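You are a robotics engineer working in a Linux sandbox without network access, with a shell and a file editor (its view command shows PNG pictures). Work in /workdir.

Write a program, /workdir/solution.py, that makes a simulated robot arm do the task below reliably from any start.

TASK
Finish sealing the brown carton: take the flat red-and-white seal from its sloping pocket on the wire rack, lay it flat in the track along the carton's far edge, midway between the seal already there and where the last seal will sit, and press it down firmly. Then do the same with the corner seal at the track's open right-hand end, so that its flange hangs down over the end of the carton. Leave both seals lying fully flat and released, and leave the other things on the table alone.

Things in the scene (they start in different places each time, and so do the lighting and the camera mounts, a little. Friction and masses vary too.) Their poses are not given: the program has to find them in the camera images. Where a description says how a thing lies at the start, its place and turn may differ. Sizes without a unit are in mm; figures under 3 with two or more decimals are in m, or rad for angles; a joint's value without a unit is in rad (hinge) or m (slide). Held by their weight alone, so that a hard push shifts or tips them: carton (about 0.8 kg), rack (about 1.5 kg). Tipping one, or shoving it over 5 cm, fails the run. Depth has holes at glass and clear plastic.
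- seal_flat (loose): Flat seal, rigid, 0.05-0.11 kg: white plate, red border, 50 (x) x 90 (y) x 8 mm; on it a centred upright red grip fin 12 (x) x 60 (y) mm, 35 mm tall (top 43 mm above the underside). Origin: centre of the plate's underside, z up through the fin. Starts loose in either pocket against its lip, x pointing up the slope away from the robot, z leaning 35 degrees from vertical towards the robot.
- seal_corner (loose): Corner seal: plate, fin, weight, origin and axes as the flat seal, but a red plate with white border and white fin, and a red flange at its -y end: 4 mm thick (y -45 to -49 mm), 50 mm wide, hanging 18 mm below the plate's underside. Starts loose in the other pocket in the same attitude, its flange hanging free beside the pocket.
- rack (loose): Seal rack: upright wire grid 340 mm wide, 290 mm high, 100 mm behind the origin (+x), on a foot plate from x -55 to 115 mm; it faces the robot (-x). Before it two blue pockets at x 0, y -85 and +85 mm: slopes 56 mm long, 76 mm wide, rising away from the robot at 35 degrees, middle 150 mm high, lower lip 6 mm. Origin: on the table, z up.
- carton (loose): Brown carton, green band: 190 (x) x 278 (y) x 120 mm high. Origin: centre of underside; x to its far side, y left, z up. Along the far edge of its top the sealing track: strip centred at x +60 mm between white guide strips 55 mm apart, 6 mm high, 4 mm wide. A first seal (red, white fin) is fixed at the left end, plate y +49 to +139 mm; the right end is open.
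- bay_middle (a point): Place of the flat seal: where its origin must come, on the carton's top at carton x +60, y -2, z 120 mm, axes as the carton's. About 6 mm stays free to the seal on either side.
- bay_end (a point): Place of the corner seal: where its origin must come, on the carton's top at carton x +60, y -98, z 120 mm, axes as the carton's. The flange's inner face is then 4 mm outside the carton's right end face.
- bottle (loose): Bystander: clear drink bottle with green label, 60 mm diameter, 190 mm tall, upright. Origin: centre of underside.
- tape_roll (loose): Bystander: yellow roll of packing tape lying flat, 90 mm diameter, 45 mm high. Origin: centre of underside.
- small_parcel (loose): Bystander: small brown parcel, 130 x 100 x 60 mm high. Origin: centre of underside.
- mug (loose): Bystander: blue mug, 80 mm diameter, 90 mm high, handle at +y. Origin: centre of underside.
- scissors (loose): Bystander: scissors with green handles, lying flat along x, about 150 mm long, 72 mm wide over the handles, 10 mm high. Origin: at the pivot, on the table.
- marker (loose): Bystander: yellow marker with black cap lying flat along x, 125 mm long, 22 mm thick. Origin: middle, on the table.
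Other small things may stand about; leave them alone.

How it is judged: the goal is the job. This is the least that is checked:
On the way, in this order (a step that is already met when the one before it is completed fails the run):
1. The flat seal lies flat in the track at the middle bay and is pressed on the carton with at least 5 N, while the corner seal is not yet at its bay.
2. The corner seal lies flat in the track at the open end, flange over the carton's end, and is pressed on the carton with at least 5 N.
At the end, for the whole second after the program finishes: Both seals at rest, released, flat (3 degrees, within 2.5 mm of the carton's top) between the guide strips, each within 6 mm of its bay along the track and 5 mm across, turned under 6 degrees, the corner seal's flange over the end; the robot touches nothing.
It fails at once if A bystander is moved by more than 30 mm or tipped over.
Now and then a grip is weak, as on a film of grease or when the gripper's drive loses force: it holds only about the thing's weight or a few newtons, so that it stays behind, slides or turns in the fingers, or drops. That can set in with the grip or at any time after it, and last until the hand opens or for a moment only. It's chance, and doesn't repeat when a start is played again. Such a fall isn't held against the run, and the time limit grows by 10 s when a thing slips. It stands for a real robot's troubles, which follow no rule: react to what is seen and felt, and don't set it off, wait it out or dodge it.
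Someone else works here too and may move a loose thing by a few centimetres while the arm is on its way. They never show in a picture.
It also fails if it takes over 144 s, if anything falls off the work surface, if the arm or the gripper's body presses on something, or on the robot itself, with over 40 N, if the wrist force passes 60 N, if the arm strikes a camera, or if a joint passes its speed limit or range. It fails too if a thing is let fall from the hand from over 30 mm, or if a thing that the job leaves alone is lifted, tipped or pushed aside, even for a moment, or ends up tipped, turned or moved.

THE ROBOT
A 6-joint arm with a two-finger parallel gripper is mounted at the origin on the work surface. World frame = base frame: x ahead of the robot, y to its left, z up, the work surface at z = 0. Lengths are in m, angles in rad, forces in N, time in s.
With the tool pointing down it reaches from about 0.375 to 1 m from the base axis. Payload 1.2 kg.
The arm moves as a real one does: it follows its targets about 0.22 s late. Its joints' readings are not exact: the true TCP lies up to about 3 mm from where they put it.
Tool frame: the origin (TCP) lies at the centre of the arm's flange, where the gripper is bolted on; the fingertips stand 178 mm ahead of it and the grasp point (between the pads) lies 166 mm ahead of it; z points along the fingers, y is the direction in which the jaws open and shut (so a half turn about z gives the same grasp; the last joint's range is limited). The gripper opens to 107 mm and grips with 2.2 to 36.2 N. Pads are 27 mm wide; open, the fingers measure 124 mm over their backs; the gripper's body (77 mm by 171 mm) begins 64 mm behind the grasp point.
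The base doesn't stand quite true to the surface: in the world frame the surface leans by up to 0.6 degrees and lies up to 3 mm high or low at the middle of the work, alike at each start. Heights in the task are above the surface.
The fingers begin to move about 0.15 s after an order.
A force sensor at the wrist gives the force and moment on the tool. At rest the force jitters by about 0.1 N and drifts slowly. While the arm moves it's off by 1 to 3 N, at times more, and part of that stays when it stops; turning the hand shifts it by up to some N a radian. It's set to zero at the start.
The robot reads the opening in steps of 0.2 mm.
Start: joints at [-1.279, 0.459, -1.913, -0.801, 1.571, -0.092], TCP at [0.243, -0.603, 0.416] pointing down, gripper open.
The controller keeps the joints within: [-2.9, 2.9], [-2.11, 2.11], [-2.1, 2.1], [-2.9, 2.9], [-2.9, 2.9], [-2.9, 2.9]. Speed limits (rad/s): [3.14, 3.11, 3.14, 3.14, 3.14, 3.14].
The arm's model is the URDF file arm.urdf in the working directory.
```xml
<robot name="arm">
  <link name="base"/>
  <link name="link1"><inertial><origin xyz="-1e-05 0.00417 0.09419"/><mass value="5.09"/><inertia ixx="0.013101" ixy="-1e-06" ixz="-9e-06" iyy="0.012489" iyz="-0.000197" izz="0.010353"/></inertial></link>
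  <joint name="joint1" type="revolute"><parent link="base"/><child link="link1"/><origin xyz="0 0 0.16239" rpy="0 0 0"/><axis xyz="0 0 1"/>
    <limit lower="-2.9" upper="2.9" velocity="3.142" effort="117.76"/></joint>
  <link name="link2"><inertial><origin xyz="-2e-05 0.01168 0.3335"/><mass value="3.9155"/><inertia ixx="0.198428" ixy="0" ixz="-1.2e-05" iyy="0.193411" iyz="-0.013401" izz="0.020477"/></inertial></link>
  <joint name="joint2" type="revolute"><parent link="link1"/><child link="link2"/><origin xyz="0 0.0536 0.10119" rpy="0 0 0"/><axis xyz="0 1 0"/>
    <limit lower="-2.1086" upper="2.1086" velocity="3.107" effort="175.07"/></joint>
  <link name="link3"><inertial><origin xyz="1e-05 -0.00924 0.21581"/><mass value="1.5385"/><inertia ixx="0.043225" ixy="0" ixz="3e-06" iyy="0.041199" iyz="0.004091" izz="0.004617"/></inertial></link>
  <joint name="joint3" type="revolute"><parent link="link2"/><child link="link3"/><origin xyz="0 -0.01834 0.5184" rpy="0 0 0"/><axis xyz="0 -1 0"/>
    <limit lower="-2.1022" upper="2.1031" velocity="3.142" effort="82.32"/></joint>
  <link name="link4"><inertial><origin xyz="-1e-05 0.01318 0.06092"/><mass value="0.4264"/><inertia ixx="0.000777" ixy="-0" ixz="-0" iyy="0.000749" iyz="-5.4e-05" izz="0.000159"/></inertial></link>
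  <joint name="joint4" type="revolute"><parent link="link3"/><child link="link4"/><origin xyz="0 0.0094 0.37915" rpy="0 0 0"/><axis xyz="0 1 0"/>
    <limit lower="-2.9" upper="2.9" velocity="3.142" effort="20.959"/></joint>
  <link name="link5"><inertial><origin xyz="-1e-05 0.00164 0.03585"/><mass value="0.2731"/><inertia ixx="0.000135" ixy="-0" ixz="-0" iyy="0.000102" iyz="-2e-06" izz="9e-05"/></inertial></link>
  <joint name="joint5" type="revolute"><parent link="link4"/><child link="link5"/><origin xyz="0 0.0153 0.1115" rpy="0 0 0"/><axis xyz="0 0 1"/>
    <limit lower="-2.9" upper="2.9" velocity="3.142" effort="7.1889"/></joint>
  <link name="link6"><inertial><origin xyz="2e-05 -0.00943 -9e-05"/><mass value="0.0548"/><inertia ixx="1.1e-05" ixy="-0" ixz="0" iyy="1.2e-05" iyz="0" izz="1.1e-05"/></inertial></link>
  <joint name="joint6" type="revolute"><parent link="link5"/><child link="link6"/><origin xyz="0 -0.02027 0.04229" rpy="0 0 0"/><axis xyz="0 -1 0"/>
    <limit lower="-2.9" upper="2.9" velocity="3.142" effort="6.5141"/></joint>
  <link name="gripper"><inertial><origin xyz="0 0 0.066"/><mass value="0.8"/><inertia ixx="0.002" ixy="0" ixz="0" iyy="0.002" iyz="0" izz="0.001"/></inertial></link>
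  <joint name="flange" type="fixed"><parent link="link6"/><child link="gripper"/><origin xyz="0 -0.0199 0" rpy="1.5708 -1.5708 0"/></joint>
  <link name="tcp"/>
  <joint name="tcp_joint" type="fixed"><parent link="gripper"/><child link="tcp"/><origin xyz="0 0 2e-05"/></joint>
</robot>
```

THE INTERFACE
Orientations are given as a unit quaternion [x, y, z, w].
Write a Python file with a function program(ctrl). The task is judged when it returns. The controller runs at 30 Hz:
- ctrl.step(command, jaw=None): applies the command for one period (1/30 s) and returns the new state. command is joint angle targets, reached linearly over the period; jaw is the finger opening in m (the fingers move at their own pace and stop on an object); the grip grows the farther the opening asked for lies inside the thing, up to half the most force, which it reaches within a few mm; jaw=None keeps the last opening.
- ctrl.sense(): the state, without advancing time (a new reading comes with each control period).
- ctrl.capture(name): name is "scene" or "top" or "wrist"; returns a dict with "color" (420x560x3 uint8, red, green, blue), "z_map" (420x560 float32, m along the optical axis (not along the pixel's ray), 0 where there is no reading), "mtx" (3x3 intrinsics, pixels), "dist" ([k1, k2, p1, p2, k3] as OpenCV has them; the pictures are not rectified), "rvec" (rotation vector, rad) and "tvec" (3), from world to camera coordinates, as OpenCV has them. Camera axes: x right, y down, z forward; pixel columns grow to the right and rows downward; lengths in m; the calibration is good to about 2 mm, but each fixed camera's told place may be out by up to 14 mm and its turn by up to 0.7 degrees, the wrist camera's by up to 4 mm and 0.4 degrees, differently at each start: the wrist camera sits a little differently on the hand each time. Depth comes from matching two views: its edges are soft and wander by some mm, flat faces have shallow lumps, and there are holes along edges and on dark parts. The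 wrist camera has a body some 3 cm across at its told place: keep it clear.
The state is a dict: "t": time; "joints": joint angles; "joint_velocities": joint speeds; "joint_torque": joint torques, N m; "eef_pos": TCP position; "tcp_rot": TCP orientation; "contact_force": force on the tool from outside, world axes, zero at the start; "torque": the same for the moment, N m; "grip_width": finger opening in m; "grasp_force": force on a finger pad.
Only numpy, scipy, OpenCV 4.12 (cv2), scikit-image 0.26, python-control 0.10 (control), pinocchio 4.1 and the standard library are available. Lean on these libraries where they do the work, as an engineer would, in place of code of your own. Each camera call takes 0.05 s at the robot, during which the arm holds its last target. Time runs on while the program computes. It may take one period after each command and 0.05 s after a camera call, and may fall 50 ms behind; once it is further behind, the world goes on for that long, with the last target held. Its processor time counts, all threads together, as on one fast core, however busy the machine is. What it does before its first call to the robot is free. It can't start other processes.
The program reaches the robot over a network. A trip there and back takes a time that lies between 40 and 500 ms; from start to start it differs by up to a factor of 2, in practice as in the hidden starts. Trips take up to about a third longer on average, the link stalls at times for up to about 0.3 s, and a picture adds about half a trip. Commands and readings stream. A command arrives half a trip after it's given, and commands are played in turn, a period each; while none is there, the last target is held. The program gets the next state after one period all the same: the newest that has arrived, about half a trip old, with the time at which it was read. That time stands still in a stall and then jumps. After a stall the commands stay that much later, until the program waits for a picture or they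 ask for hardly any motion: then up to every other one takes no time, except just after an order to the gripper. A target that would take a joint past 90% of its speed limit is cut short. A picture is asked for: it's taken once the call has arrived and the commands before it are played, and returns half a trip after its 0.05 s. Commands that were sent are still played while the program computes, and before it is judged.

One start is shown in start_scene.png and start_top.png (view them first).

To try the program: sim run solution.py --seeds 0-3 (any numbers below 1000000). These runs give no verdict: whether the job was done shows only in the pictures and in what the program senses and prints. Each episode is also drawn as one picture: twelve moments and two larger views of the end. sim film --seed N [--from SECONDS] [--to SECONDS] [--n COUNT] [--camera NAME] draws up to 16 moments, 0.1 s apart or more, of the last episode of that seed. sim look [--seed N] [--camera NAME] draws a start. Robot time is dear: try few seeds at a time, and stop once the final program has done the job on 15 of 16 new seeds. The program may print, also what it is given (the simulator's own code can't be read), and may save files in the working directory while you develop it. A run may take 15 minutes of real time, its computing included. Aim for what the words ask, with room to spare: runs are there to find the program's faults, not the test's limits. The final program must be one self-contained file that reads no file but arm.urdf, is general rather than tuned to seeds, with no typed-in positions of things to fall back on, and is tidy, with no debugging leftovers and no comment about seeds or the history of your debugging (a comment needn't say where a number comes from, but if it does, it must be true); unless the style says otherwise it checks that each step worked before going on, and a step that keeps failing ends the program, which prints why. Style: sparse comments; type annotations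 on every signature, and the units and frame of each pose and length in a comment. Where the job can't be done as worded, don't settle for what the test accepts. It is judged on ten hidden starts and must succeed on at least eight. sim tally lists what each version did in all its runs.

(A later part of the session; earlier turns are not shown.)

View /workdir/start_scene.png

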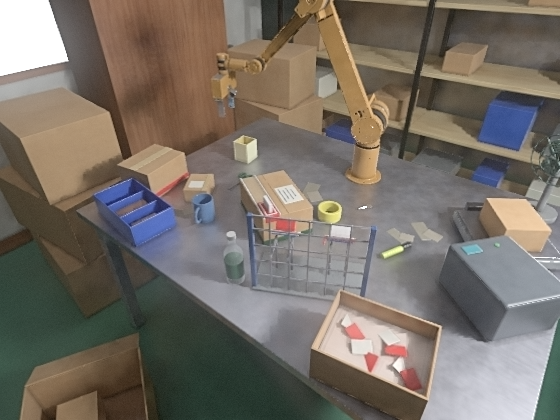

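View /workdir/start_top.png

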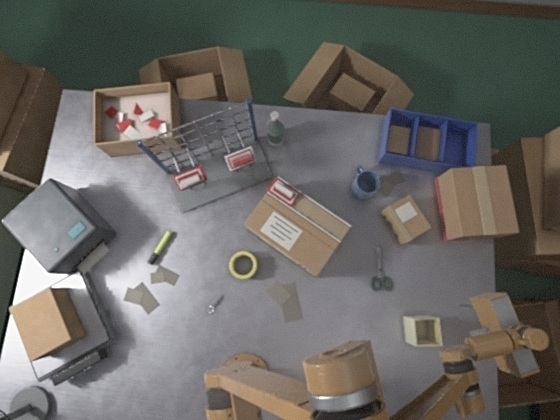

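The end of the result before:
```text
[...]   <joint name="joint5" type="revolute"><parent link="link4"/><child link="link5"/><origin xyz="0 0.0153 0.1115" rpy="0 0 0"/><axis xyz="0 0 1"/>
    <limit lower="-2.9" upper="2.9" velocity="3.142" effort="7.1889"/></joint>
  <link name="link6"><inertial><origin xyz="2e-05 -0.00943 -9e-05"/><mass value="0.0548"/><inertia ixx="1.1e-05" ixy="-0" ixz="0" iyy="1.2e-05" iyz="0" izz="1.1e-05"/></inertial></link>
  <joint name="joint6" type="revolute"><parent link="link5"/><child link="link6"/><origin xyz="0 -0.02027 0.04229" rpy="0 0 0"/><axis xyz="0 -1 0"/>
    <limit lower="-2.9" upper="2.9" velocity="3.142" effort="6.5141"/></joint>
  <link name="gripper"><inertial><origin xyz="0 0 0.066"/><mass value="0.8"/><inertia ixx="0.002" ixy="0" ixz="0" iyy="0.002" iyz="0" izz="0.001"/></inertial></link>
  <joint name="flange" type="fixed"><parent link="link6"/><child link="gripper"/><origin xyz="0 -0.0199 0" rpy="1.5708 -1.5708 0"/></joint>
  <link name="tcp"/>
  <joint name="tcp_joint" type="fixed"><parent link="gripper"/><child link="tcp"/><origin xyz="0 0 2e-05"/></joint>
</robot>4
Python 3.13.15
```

```bash
cd /workdir; for c in run look film tally; do sim $c --help; done; ls pics; sim tally
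```

```text
usage: sim run [-h] [--seeds SEEDS] [--film] program

positional arguments:
  program

options:
  -h, --help     show this help message and exit
  --seeds SEEDS
  --film
usage: sim look [-h] [--seed SEED] [--camera CAMERA]

options:
  -h, --help       show this help message and exit
  --seed SEED
  --camera CAMERA
usage: sim film [-h] [--seed SEED] [--from START] [--to STOP] [--n N]
                [--camera CAMERA]

options:
  -h, --help       show this help message and exit
  --seed SEED
  --from START
  --to STOP
  --n N
  --camera CAMERA
usage: sim tally [-h] [program]

positional arguments:
  program

options:
  -h, --help  show this help message and exit
no runs yet
```

```bash
cd /workdir; for s in 1 2 3 4 5 6; do sim look --seed $s --camera top; done; sim look --seed 1 --camera wrist;  sim look --seed 1; ls -la pics
```

```text
picture: /workdir/pics/look_1.png
picture: /workdir/pics/look_2.png
picture: /workdir/pics/look_3.png
picture: /workdir/pics/look_4.png
picture: /workdir/pics/look_5.png
picture: /workdir/pics/look_6.png
picture: /workdir/pics/look_7.png
picture: /workdir/pics/look_8.png
total 2684
drwxr-xr-x 2 agent agent   4096 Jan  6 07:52 .
drwxr-xr-x 3 agent agent   4096 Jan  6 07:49 ..
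-rw-r--r-- 1 agent agent 350426 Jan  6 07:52 look_1.png
-rw-r--r-- 1 agent agent 355205 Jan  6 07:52 look_2.png
-rw-r--r-- 1 agent agent 351019 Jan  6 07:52 look_3.png
-rw-r--r-- 1 agent agent 350419 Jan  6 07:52 look_4.png
-rw-r--r-- 1 agent agent 358715 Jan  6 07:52 look_5.png
-rw-r--r-- 1 agent agent 344766 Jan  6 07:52 look_6.png
-rw-r--r-- 1 agent agent 279049 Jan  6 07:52 look_7.png
-rw-r--r-- 1 agent agent 335375 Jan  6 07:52 look_8.png
```

```bash
cd /workdir; python3 -c "
import cv2,numpy as np
im=[cv2.imread(f'pics/look_{i}.png') for i in range(1,9)]
print([i.shape for i in im])
cv2.imwrite('m.png',np.vstack([np.hstack(im[0:3]),np.hstack(im[3:6]),np.hstack([im[6],im[7],im[7]*0])]))"
```

View /workdir/m.png

```text
[(420, 560, 3), (420, 560, 3), (420, 560, 3), (420, 560, 3), (420, 560, 3), (420, 560, 3), (420, 560, 3), (420, 560, 3)]
```

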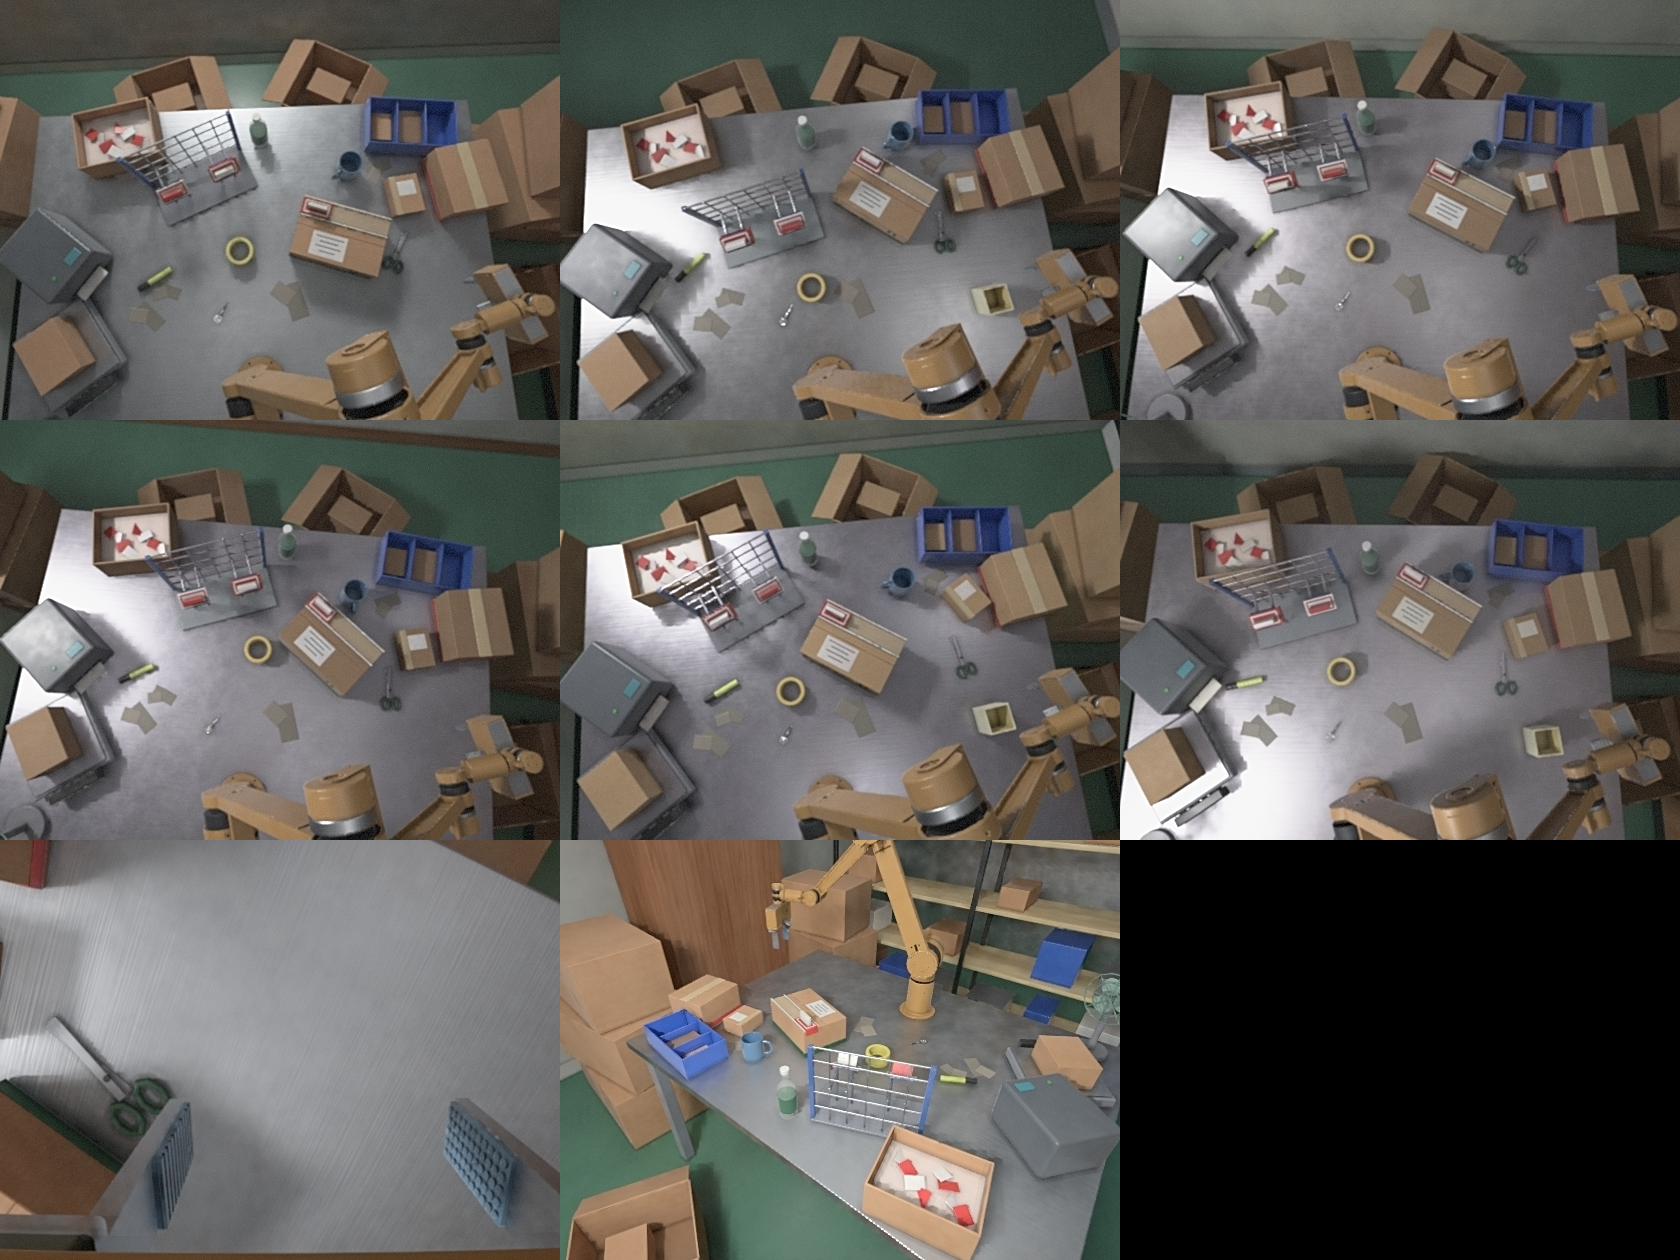

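```bash
cd /workdir; mkdir -p data; cat > probe0.py <<'E'
import pickle, time, os, numpy as np
def program(ctrl):
    s=ctrl.sense(); print(s)
    d={'s':s}
    for n in ['top','scene','wrist']:
        d[n]=ctrl.capture(n); print(n, ctrl.sense()['t'])
    for i in range(5):
        print(ctrl.step(s['joints'])['t'])
    k=len(os.listdir('/workdir/data'))
    pickle.dump(d,open(f'/workdir/data/p0_{k}.pkl','wb'))
    for n in ['top','scene','wrist']:
        print(n,{k:v for k,v in d[n].items() if k not in('color','z_map')})
E
sim run probe0.py --seeds 1-1; ls data
```

```text
seed 1: ran (3.68 s)
  peaks (forces smoothed over 0.04 s; joint_speed as a share of its limit): {'wrist_N': 0.02, 'joint_speed': 0.0}
  printed:
    {'t': 0.0, 'joints': array([-1.27940576,  0.4591255 , -1.91292944, -0.80004544,  1.57079968,
           -0.09239615]), 'joint_velocities': array([-0.0003174 ,  0.00010428, -0.00113179,  0.000749  ,  0.00128371,
            0.00061798]), 'joint_torque': array([ 2.25278852e-01, -2.08403719e+01,  8.97932594e+00, -1.95996956e+00,
            1.49005154e-02,  1.08946624e-02]), 'eef_pos': array([ 0.24338927, -0.60277936,  0.41560033]), 'tcp_rot': array([ 8.28985489e-01, -5.59269784e-01, -4.68345841e-04, -3.85493344e-04]), 'contact_force': array([0., 0., 0.]), 'torque': array([0.00492037, 0.00328005, 0.00185405]), 'grasp_force': 0.0, 'grip_width': 0.106738}
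    top 0.4417
    scene 1.1417
    wrist 1.8083
    1.8083
    1.8083
    1.8083
    1.8167
    1.85
    top {'mtx': array([[366.43761099,   0.        , 280.83372733],
           [  0.        , 366.43761099, 205.44186229],
           [  0.        ,   0.        ,   1.        ]]), 'dist': array([-0.0101898,  0.       ,  0.       ,  0.       ,  0.       ]), 'rvec': array([ 2.06859548, -2.15619496,  0.20735533]), 'tvec': array([-0.04534181,  0.55224228,  1.16014308])}
    scene {'mtx': array([[376.59790714,   0.        , 272.24203473],
           [  0.        , 376.59790714, 200.59853343],
           [  0.        ,   0.        ,   1.        ]]), 'dist': array([0.0327448, 0.       , 0.       , 0.       , 0.       ]), 'rvec': array([ 1.07540961,  2.25155616, -1.13031888]), 'tvec': array([ 0.3900908 , -0.15299897,  1.72061337])}
    wrist {'mtx': array([[409.41086393,   0.        , 275.54675834],
           [  0.        , 409.41086393, 211.99082718],
           [  0.        ,   0.        ,   1.        ]]), 'dist': array([-0.04257745,  0.        ,  0.        ,  0.        ,  0.        ]), 'rvec': array([-0.58218466,  3.00266839,  0.42592255]), 'tvec': array([0.02138266, 0.58806342, 0.58139162])}
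seed 1 drawn, picture: /workdir/pics/film_1_1.png
1 run
p0_0.pkl
```

```bash
cd /workdir; cat > a.py <<'E'
import pickle,numpy as np,cv2
from scipy.spatial.transform import Rotation as R
np.set_printoptions(precision=4,suppress=True)
d=pickle.load(open('data/p0_0.pkl','rb'))
s=d['s'];T=np.eye(4);T[:3,:3]=R.from_quat(s['tcp_rot']).as_matrix();T[:3,3]=s['eef_pos']
print(T)
ims=[]
for n in ['top','scene','wrist']:
    c=d[n];C=np.eye(4);C[:3,:3]=cv2.Rodrigues(c['rvec'])[0];C[:3,3]=c['tvec'];C=np.linalg.inv(C)
    print(n,C)
    z=c['z_map'];h,w=z.shape
    uv=np.stack(np.meshgrid(np.arange(w),np.arange(h)),-1).reshape(-1,1,2).astype(float)
    xy=cv2.undistortPoints(uv,c['mtx'],c['dist']).reshape(h,w,2)
    P=np.dstack([xy*z[...,None],z])@C[:3,:3].T+C[:3,3]
    v=cv2.applyColorMap(np.clip((P[...,2]+.02)/.3*255,0,255).astype(np.uint8),cv2.COLORMAP_TURBO);v[z==0]=0
    ims.append(np.vstack([c['color'][...,::-1],v]))
print(np.linalg.inv(T)@C)
cv2.imwrite('m.png',np.hstack(ims))
import pinocchio as pin
m=pin.buildModelFromUrdf('arm.urdf');dd=m.createData();pin.framesForwardKinematics(m,dd,s['joints']);print(dd.oMf[m.getFrameId('tcp')])
E
python3 a.py
```

View /workdir/m.png

```text
[[ 0.3744 -0.9273 -0.0003  0.2434]
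 [-0.9273 -0.3744  0.0012 -0.6028]
 [-0.0012 -0.0001 -1.      0.4156]
 [ 0.      0.      0.      1.    ]]
top [[-0.0405 -0.9789  0.2001  0.3066]
 [-0.9991  0.0416  0.0016 -0.0701]
 [-0.0099 -0.1999 -0.9798  1.2466]
 [ 0.      0.      0.      1.    ]]
scene [[-0.6242  0.458  -0.6329  1.4025]
 [ 0.7812  0.3771 -0.4975  0.609 ]
 [ 0.0108 -0.805  -0.5932  0.8933]
 [ 0.      0.      0.      1.    ]]
wrist [[-0.9275 -0.359  -0.104   0.2914]
 [-0.3737  0.8909  0.2579 -0.6659]
 [ 0.      0.2781 -0.9606  0.3949]
 [ 0.      0.      0.      1.    ]]
[[-0.0008 -0.9609 -0.2769  0.0765]
 [ 1.     -0.0008 -0.0001 -0.0209]
 [-0.0001 -0.2769  0.9609  0.0206]
 [ 0.      0.      0.      1.    ]]
  R =
    0.374431    -0.927255 -0.000341908
   -0.927254    -0.374431   0.00116438
 -0.00120769 -0.000118942    -0.999999
  p =  0.243389 -0.602779    0.4156
```

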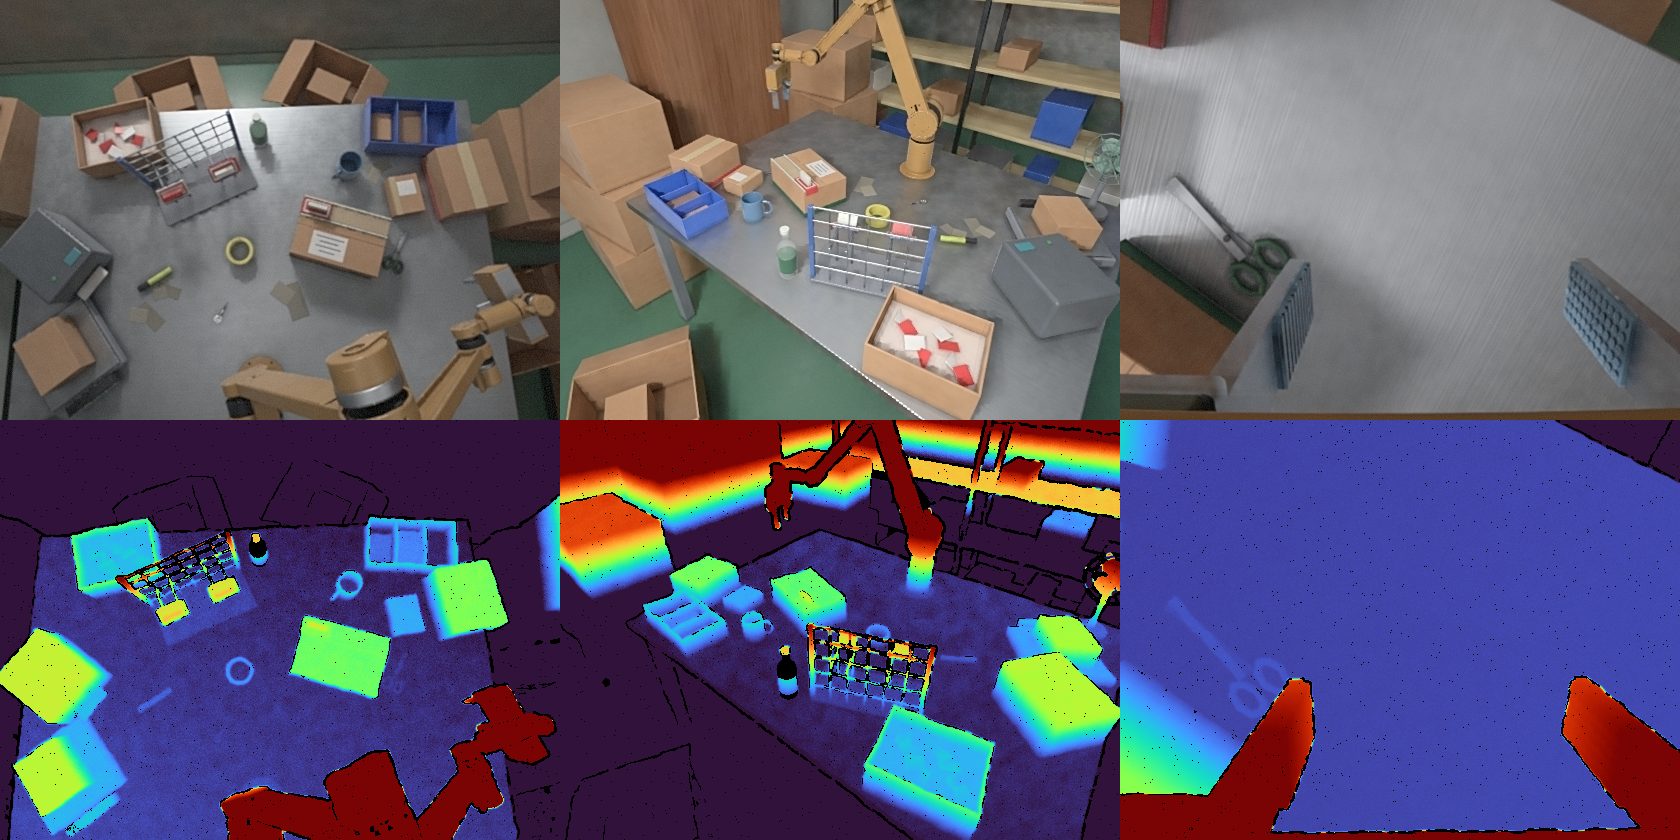

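```bash
cd /workdir; cat > probe1.py <<'E'
import pickle, os, numpy as np, cv2, pinocchio as pin
from scipy.spatial.transform import Rotation as Rot
np.set_printoptions(precision=4,suppress=True)
M=pin.buildModelFromUrdf('arm.urdf');D=M.createData();F=M.getFrameId('tcp')
def fk(q):
    pin.framesForwardKinematics(M,D,q);return D.oMf[F].homogeneous.copy()
def ik(T,q):
    q=q.copy()
    for _ in range(60):
        J=pin.computeFrameJacobian(M,D,q,F,pin.LOCAL)
        e=pin.log6(pin.SE3(np.linalg.inv(fk(q))@T)).vector
        if np.linalg.norm(e)<1e-6:break
        dq=J.T@np.linalg.solve(J@J.T+1e-6*np.eye(6),e);q+=dq*min(1,.3/np.abs(dq).max())
    return q
def pose(p=(0,0,0),r=(0,0,0)):
    T=np.eye(4);T[:3,:3]=Rot.from_rotvec(r).as_matrix();T[:3,3]=p;return T
def cloud(c):
    C=np.linalg.inv(pose(c['tvec'],c['rvec']));z=c['z_map'];h,w=z.shape
    uv=np.stack(np.meshgrid(np.arange(w),np.arange(h)),-1).reshape(-1,1,2).astype(float)
    xy=cv2.undistortPoints(uv,c['mtx'],c['dist']).reshape(h,w,2)
    P=np.dstack([xy*z[...,None],z])@C[:3,:3].T+C[:3,3];P[z==0]=np.nan;return P
def red(c):
    r,g,b=np.moveaxis(c['color'].astype(float),2,0);return (r-g>0.3*r)&(g-b<0.3*(r-g))&(r>50)
def coarse(c):
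    P=cloud(c);z=P[...,2];z=z-np.nanmedian(z[(abs(z)<.03)&(abs(P[...,0]-.5)<.3)&(abs(P[...,1])<.4)])
    rd=red(c);n,l=cv2.connectedComponents(((z>.105)&(z<.16)).astype(np.uint8));best=None
    for i in range(1,n):
        m=l==i
        if m.sum()<2000 or (m&rd).sum()<30:continue
        ctr,(a,b),an=cv2.minAreaRect(P[m][:,:2].astype(np.float32));an=np.radians(an)
        if a>b:a,b,an=b,a,an+np.pi/2
        s=abs(a-.19)+abs(b-.278)
        if (P[m&rd][:,:2].mean(0)-ctr)@[np.cos(an),np.sin(an)]<0:an+=np.pi
        print(ctr,a,b,an)
        if best is None or s<best[0]:best=(s,pose((*ctr,0),(0,0,an)),m)
    m=rd&(z>.125)&(z<.21)&~best[2]
    n,l=cv2.connectedComponents(cv2.dilate(m.astype(np.uint8),np.ones((7,7))))
    bl=sorted([((m&(l==i)).sum(),i) for i in range(1,n)])[::-1]
    cs=[P[m&(l==i)].mean(0) for k,i in bl];print(bl,cs)
    cs=[c for c in cs if np.linalg.norm(c[:2]-best[1][:2,3])>.2][:2]
    a,b=sorted(cs,key=lambda p:p[1]);d=b-a;yaw=np.arctan2(-d[0],d[1]);mid=(a+b)/2
    return best[1],[pose((*mid[:2],0),(0,0,yaw))@pose((0,y,.15),(0,-np.radians(35),0)) for y in(-.085,.085)]
def grip(side,h):
    T=np.eye(4);T[:3,:3]=np.array([[0,side,0],[side,0,0],[0,0,-1]]).T;T[2,3]=.166+h;return T
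def program(ctrl):
    log=[];q=ctrl.sense()['joints'].copy()
    def cap(n,tag):
        c=ctrl.capture(n);c['s']=ctrl.sense();c['tag']=tag;c['q']=q.copy();log.append(c);return c
    def go(T,t,jaw=None):
        nonlocal q
        A=fk(q);rv=Rot.from_matrix(A[:3,:3].T@T[:3,:3]).as_rotvec();n=int(t*30)
        for i in range(1,n+1):
            u=i/n;u=u**3*(10-15*u+6*u*u);X=A@pose(r=rv*u);X[:3,3]=A[:3,3]*(1-u)+T[:3,3]*u
            q=ik(X,q);ctrl.step(q,jaw)
        for i in range(18):s=ctrl.step(q)
        print(s['t'],q,s['contact_force'])
    C,S=coarse(cap('top','top'))
    go(C@pose((.06,0,.12))@grip(1,.2),3,.05);cap('wrist','c200')
    go(C@pose((.06,0,.12))@grip(1,.07),1.2);cap('wrist','c70')
    go(C@pose((.06,0,.12))@grip(1,.2),1.2)
    for s in S:
        go(s@grip(1,.16),2.5);cap('wrist','s160')
        go(s@grip(1,.08),1);cap('wrist','s80')
        go(s@grip(1,.16),1)
    k=len(os.listdir('/workdir/data'))
    pickle.dump(dict(log=log,C=C,S=S),open(f'/workdir/data/p1_{k}.pkl','wb'))
E
python3 -c "
import pickle,probe1 as p
print(p.coarse(pickle.load(open('data/p0_0.pkl','rb'))['top']))"
```

```text
(0.43867871165275574, -0.24847638607025146) 0.19028443098068237 0.2817164361476898 5.960681159702898
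[(np.int64(177), 2), (np.int64(23), 1)] [array([0.5752, 0.2604, 0.1653]), array([0.67  , 0.0953, 0.1471])]
(array([[ 0.9484,  0.3169,  0.    ,  0.4387],
       [-0.3169,  0.9484,  0.    , -0.2485],
       [ 0.    ,  0.    ,  1.    ,  0.    ],
       [ 0.    ,  0.    ,  0.    ,  1.    ]]), [array([[ 0.7102, -0.4984, -0.4973,  0.6649],
       [ 0.4082,  0.867 , -0.2859,  0.1042],
       [ 0.5736,  0.    ,  0.8192,  0.15  ],
       [ 0.    ,  0.    ,  0.    ,  1.    ]]), array([[ 0.7102, -0.4984, -0.4973,  0.5802],
       [ 0.4082,  0.867 , -0.2859,  0.2515],
       [ 0.5736,  0.    ,  0.8192,  0.15  ],
       [ 0.    ,  0.    ,  0.    ,  1.    ]])])
```

```bash
cd /workdir; python3 -c "
import cv2,numpy as np
im=[cv2.resize(cv2.imread(f'pics/look_{i}.png')[120:260,130:340],None,fx=3,fy=3,interpolation=cv2.INTER_NEAREST) for i in range(1,7)]
cv2.imwrite('m.png',np.vstack([np.hstack(im[0:3]),np.hstack(im[3:6])]))"
```

View /workdir/m.png

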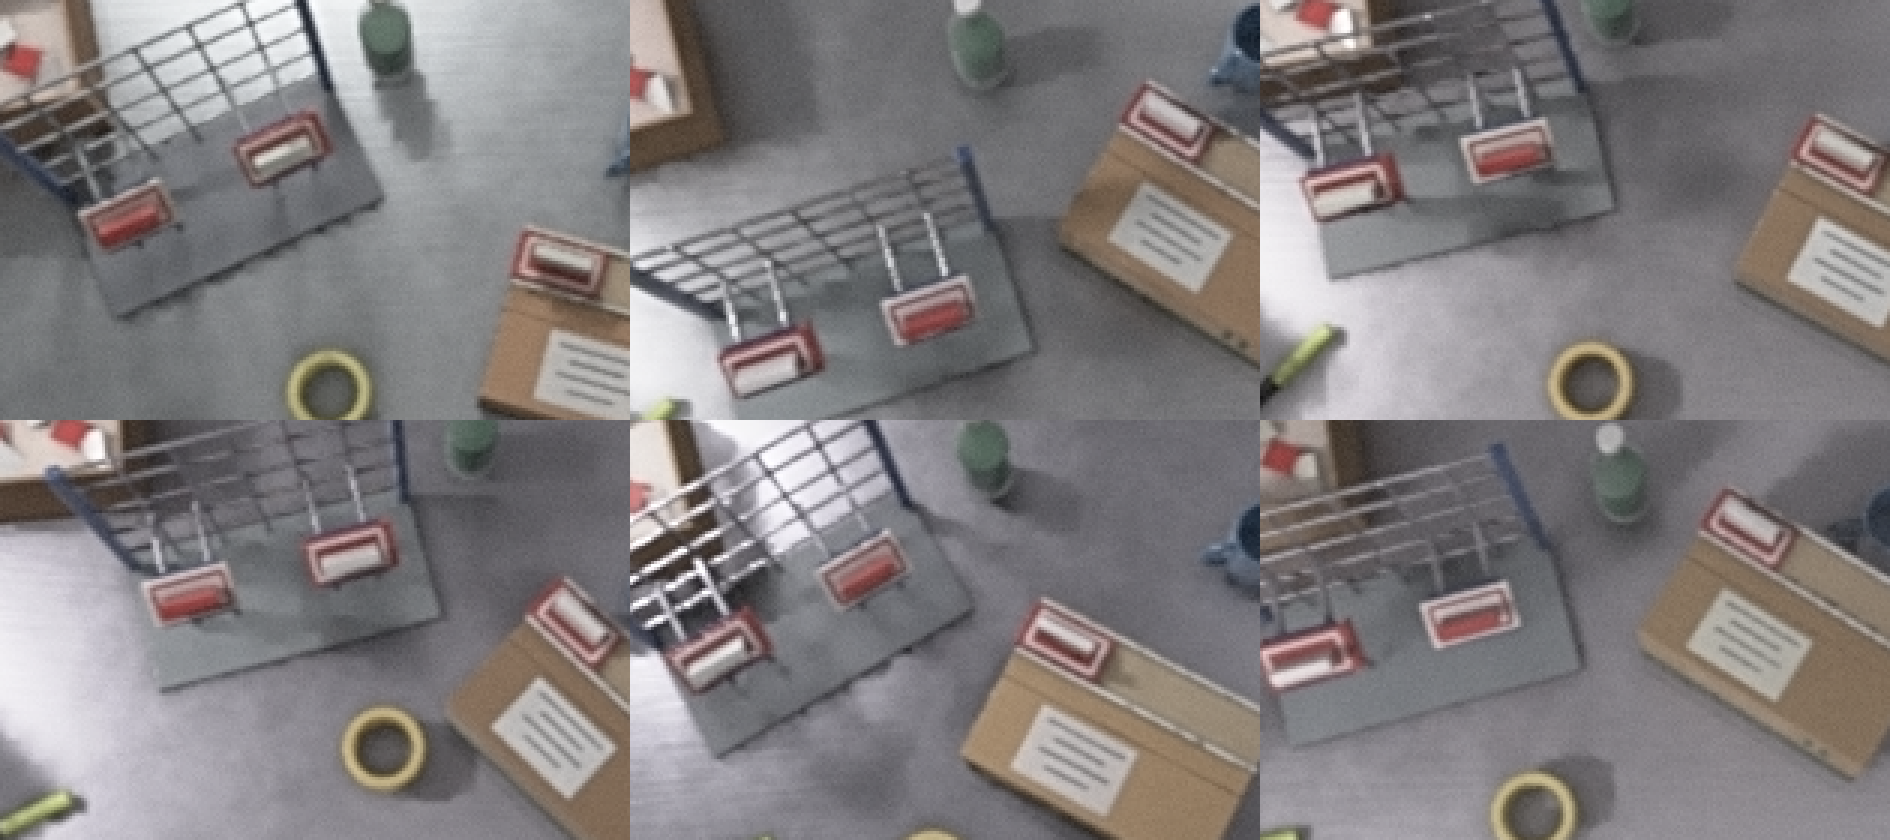

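```bash
cd /workdir; sed -i 's/(r-g>0.3\*r)&(g-b<0.3\*(r-g))&(r>50)/(r-g>0.18*r)\&(g-b<0.3*(r-g))\&(r>50)/' probe1.py; sim run probe1.py --seeds 1-2; ls data
cat > show.py <<'E'
import pickle,sys,cv2,numpy as np
L=pickle.load(open(sys.argv[1],'rb'))['log']
L=[c for c in L if c['tag']!='top']
if len(sys.argv)>2:L=[L[i] for i in eval(sys.argv[2])]
ims=[]
for c in L:
    i=c['color'][...,::-1].copy();cv2.putText(i,c['tag'],(5,20),0,.6,(0,255,0),2);ims.append(i)
while len(ims)%3:ims.append(ims[0]*0)
cv2.imwrite('m.png',np.vstack([np.hstack(ims[i:i+3]) for i in range(0,len(ims),3)]))
E
python3 show.py data/p1_1.pkl
```

View /workdir/m.png

```text
seed 1: ran (26.32 s, 0.05 s of it while the program computed)
  peaks (forces smoothed over 0.04 s; joint_speed as a share of its limit): {'wrist_N': 0.5, 'joint_speed': 0.34}
  printed:
    (0.43867871165275574, -0.24847638607025146) 0.19028443098068237 0.2817164361476898 5.960681159702898
    [(np.int64(338), 2), (np.int64(189), 1)] [array([0.5831, 0.2615, 0.159 ]), array([0.6686, 0.104 , 0.1523])]
    4.0167 [-0.6016  0.2237 -2.0423 -0.6952  1.5708 -1.8499] [-0.406   1.1759 -0.1619]
    6.55 [-0.6016  0.4518 -2.1956 -1.0766  1.5708 -1.8499] [0.293  1.4191 0.0023]
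    9.025 [-0.6016  0.2237 -2.0423 -0.6952  1.5708 -1.8499] [-0.0943  0.8819 -0.417 ]
    12.1 [-0.1085  0.4428 -2.3691 -1.7633  1.9037 -2.0872] [-0.3383  0.9452 -0.6018]
    14.3333 [-0.058   0.6463 -2.2956 -1.9078  1.8782 -2.0413] [-0.7741  0.5143 -0.2145]
    16.8 [-0.1085  0.4428 -2.3691 -1.7633  1.9037 -2.0872] [-0.8091  0.6154 -0.12  ]
    19.925 [ 0.2341  0.4329 -2.4924 -1.949   1.7207 -1.7883] [-0.631   0.6197 -0.7635]
    22.2583 [ 0.2595  0.6514 -2.409  -2.0871  1.7065 -1.7671] [ 0.046   1.0666 -0.3216]
    24.6 [ 0.2341  0.4329 -2.4924 -1.949   1.7207 -1.7883] [-0.7126  0.7108 -0.2768]
seed 2: ran (27.58 s, 0.06 s of it while the program computed)
  peaks (forces smoothed over 0.04 s; joint_speed as a share of its limit): {'wrist_N': 1.53, 'joint_speed': 0.3}; upsets: ['carton was moved 19 mm at 6.9 s']
  printed:
    (0.5858806371688843, -0.23110893368721008) 0.1938352882862091 0.2815868854522705 5.622110028211708
    [(np.int64(238), 2), (np.int64(222), 1)] [array([0.4865, 0.226 , 0.1686]), array([0.4985, 0.0673, 0.1809])]
    4.1917 [-0.4876  0.4275 -1.7276 -0.5843  1.5708 -1.3973] [-0.4382  0.2391  0.4202]
    6.85 [-0.4876  0.6008 -1.8617 -0.8917  1.5708 -1.3973] [ 0.2438 -0.0383  0.0836]
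    9.5417 [-0.4876  0.4275 -1.7276 -0.5843  1.5708 -1.3973] [-0.2843 -0.438  -0.149 ]
    12.6417 [-0.0484  0.4131 -2.854  -2.3035  1.6418 -1.6726] [-0.5626 -0.3469  0.5089]
    15.0667 [-0.0313  0.7316 -2.7853 -2.5543  1.6321 -1.6586] [-0.6159  0.1156  0.1927]
    17.5917 [-0.0484  0.4131 -2.854  -2.3035  1.6418 -1.6726] [0.9274 0.0571 0.1851]
    20.675 [ 0.49    0.3783 -2.6984 -2.0759  1.3378 -1.225 ] [-0.2374  0.4971 -0.1566]
    23.1667 [ 0.4422  0.6548 -2.6439 -2.3068  1.3638 -1.2662] [-0.1532 -0.0754 -0.4723]
    25.7167 [ 0.49    0.3783 -2.6984 -2.0759  1.3378 -1.225 ] [-0.4212 -0.3812  0.1288]
seed 1 drawn, picture: /workdir/pics/film_3_1.png
seed 2 drawn, picture: /workdir/pics/film_3_2.png
2 run
p0_0.pkl
p1_1.pkl
p1_2.pkl
```

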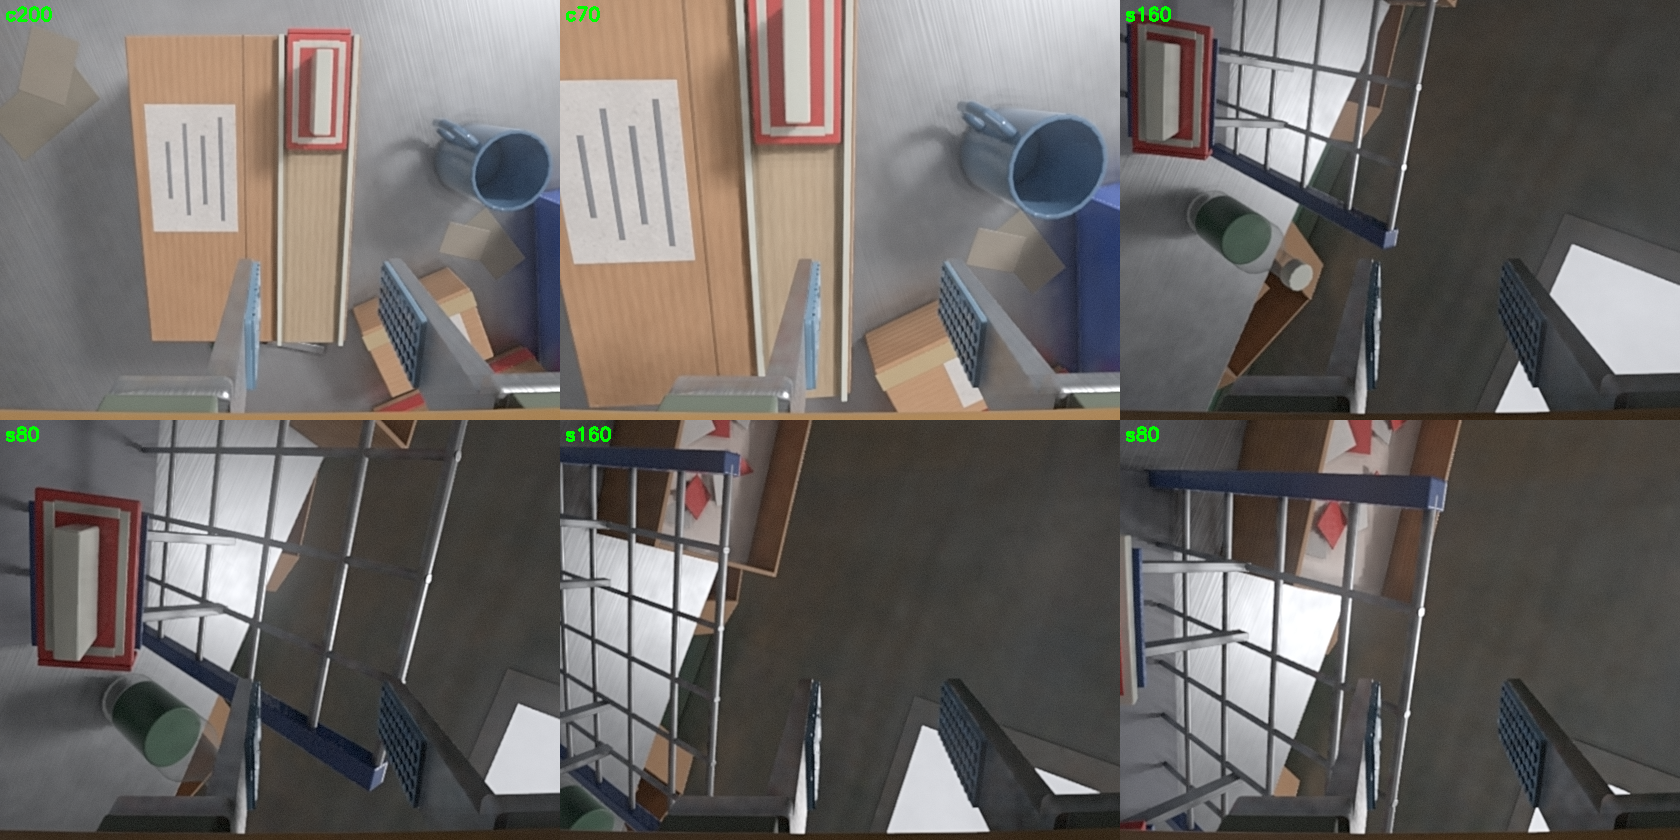

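```bash
cd /workdir; cat > reach.py <<'E'
from probe1 import *
lim=np.array([2.9,2.11,2.1,2.9,2.9,2.9])
for name,q0 in [('std',[0,.6,-1.7,-.7,1.57,-1.57]),('flip',[0,.6,-1.6,2.5,-1.57,1.57])]:
  for what,mk in [('place0',lambda r:pose((r,0,.12))@grip(1,.026)),('place40',lambda r:pose((r,0,.12))@grip(1,.066)),('place120',lambda r:pose((r,0,.12))@grip(1,.15)),('table',lambda r:pose((r,0,0))@grip(1,.026)),('pick',lambda r:pose((r,0,.15),(0,-.611,0))@grip(1,.026)),('pick100',lambda r:pose((r,0,.15),(0,-.611,0))@grip(1,.126))]:
    ok=[]
    for r in np.arange(.3,.95,.005):
        q=ik(mk(r),np.array(q0,float))
        if np.abs(fk(q)-mk(r)).max()<1e-4 and (abs(q)<lim-.02).all():ok.append(r)
    print(name,what,np.round([min(ok),max(ok)],3) if ok else None, ik(mk(.65),np.array(q0,float)))
E
python3 reach.py
cat > probe0.py <<'E'
import pickle, os
def program(ctrl):
    k=len(os.listdir('/workdir/data'))
    pickle.dump(dict(top=ctrl.capture('top')),open(f'/workdir/data/t_{k}.pkl','wb'))
E
sim run probe0.py --seeds 3-14 | grep -v peaks | grep -v drawn
```

```text
std place0 [0.62  0.945] [-0.0924  0.6319 -1.9932 -1.0543  1.5708 -1.6632]
std place40 [0.61  0.945] [-0.0924  0.5608 -1.9691 -0.9591  1.5708 -1.6632]
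std place120 [0.58  0.945] [-0.0924  0.4301 -1.8912 -0.7505  1.5708 -1.6632]
std table [0.63  0.945] [-0.0924  0.8683 -2.0125 -1.31    1.5708 -1.6632]
std pick [0.735 0.945] [-0.1163  0.7833 -2.3022 -2.1225  1.6374 -1.6662]
std pick100 [0.785 0.945] [-0.1309  0.5397 -2.4355 -2.0115  1.6457 -1.6782]
flip place0 [0.315 0.695] [-0.0924  1.0758 -0.9237  2.7128 -1.5708  1.4784]
flip place40 [0.305 0.68 ] [-0.0924  1.0381 -0.8957  2.7785 -1.5708  1.4784]
flip place120 [0.3  0.63] [-0.0924  0.9775 -0.7984  2.9365 -1.5708  1.4784]
flip table [0.325 0.725] [-0.0924  1.2164 -0.9454  2.5505 -1.5708  1.4784]
flip pick [0.455 0.89 ] [-0.1163  0.7088 -1.5108  1.8849 -1.6374  1.4754]
flip pick100 [0.475 0.925] [-0.1309  0.5272 -1.6048  1.9734 -1.6457  1.4634]
seed 3: ran (2.18 s)
seed 4: ran (1.93 s)
seed 5: ran (2.17 s)
seed 6: ran (1.96 s)
seed 7: ran (2.02 s)
seed 8: ran (2.11 s)
seed 9: ran (2.09 s)
seed 10: ran (1.98 s)
seed 11: ran (1.88 s)
seed 12: ran (1.84 s)
seed 13: ran (2.23 s)
seed 14: ran (2.13 s)
12 run
```

```bash
cd /workdir; cat > a.py <<'E'
from probe1 import *
import glob,io,contextlib
ims=[]
for k in range(3,15):
    c=pickle.load(open(f'data/t_{k}.pkl','rb'))['top'];ims.append(c['color'][60:340,60:520,::-1])
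    try:
        with contextlib.redirect_stdout(io.StringIO()):C,S=coarse(c)
    except Exception as e:print(k,e);continue
    yaw=lambda T:np.degrees(np.arctan2(-T[0,1],T[1,1]))
    b=[(C@[.06,y,0,1])[:2] for y in(-.002,-.098)]
    print(k,'carton',C[:2,3],round(yaw(C)),'r',np.linalg.norm(b,axis=1),'rack',S[0][:2,3],S[1][:2,3],round(yaw(S[0])),[round(np.linalg.norm(s[:2,3]),3) for s in S])
cv2.imwrite('m.png',np.vstack([np.hstack(ims[i:i+4]) for i in range(0,12,4)]))
E
python3 a.py
```

View /workdir/m.png

```text
3 carton [ 0.4746 -0.1174] -34 r [0.5448 0.5229] rack [0.663  0.1114] [0.6135 0.274 ] 17 [np.float64(0.672), np.float64(0.672)]
4 carton [ 0.4797 -0.1528] -37 r [0.5597 0.5389] rack [0.5679 0.1811] [0.5133 0.3421] 19 [np.float64(0.596), np.float64(0.617)]
5 carton [ 0.6093 -0.1525] -20 r [0.6877 0.6854] rack [0.4771 0.1221] [0.4534 0.2905] 8 [np.float64(0.492), np.float64(0.538)]
Traceback (most recent call last):
  File "/workdir/a.py", line 5, in <module>
    c=pickle.load(open(f'data/t_{k}.pkl','rb'))['top'];ims.append(c['color'][60:340,60:520,::-1])
                  ~~~~^^^^^^^^^^^^^^^^^^^^^^^^
FileNotFoundError: [Errno 2] No such file or directory: 'data/t_6.pkl'
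```

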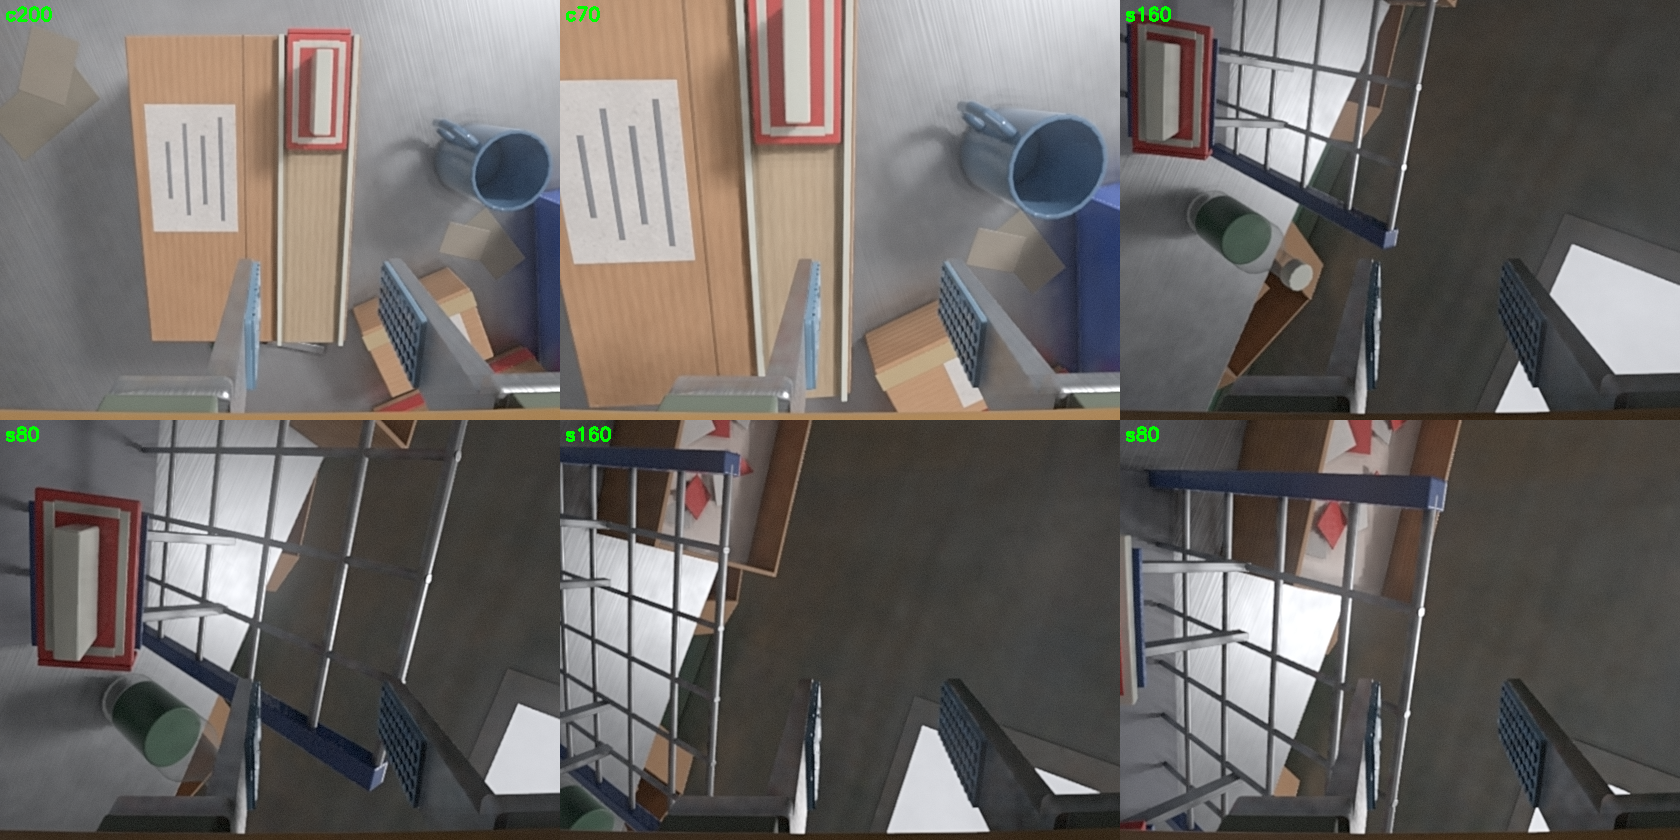

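```bash
cd /workdir; ls data; sed -i "s/^for k in range(3,15):/for k in sorted(int(f[7:-4]) for f in glob.glob('data\/t_*')):/; /^cv2.imwrite/d" a.py; python3 a.py; for s in 3 4 5 6 7 8 9 10 11 12 13 14; do sim look --seed $s --camera top; done | awk '{print $2}' > l.txt; python3 -c "
import cv2,numpy as np
ims=[cv2.imread(f.strip())[60:340,60:520] for f in open('l.txt')]
cv2.imwrite('m.png',np.vstack([np.hstack(ims[i:i+4]) for i in range(0,12,4)]))"
```

View /workdir/m.png

```text
p0_0.pkl
p1_1.pkl
p1_2.pkl
t_3.pkl
t_4.pkl
t_5.pkl
3 carton [ 0.4746 -0.1174] -34 r [0.5448 0.5229] rack [0.663  0.1114] [0.6135 0.274 ] 17 [np.float64(0.672), np.float64(0.672)]
4 carton [ 0.4797 -0.1528] -37 r [0.5597 0.5389] rack [0.5679 0.1811] [0.5133 0.3421] 19 [np.float64(0.596), np.float64(0.617)]
5 carton [ 0.6093 -0.1525] -20 r [0.6877 0.6854] rack [0.4771 0.1221] [0.4534 0.2905] 8 [np.float64(0.492), np.float64(0.538)]
```

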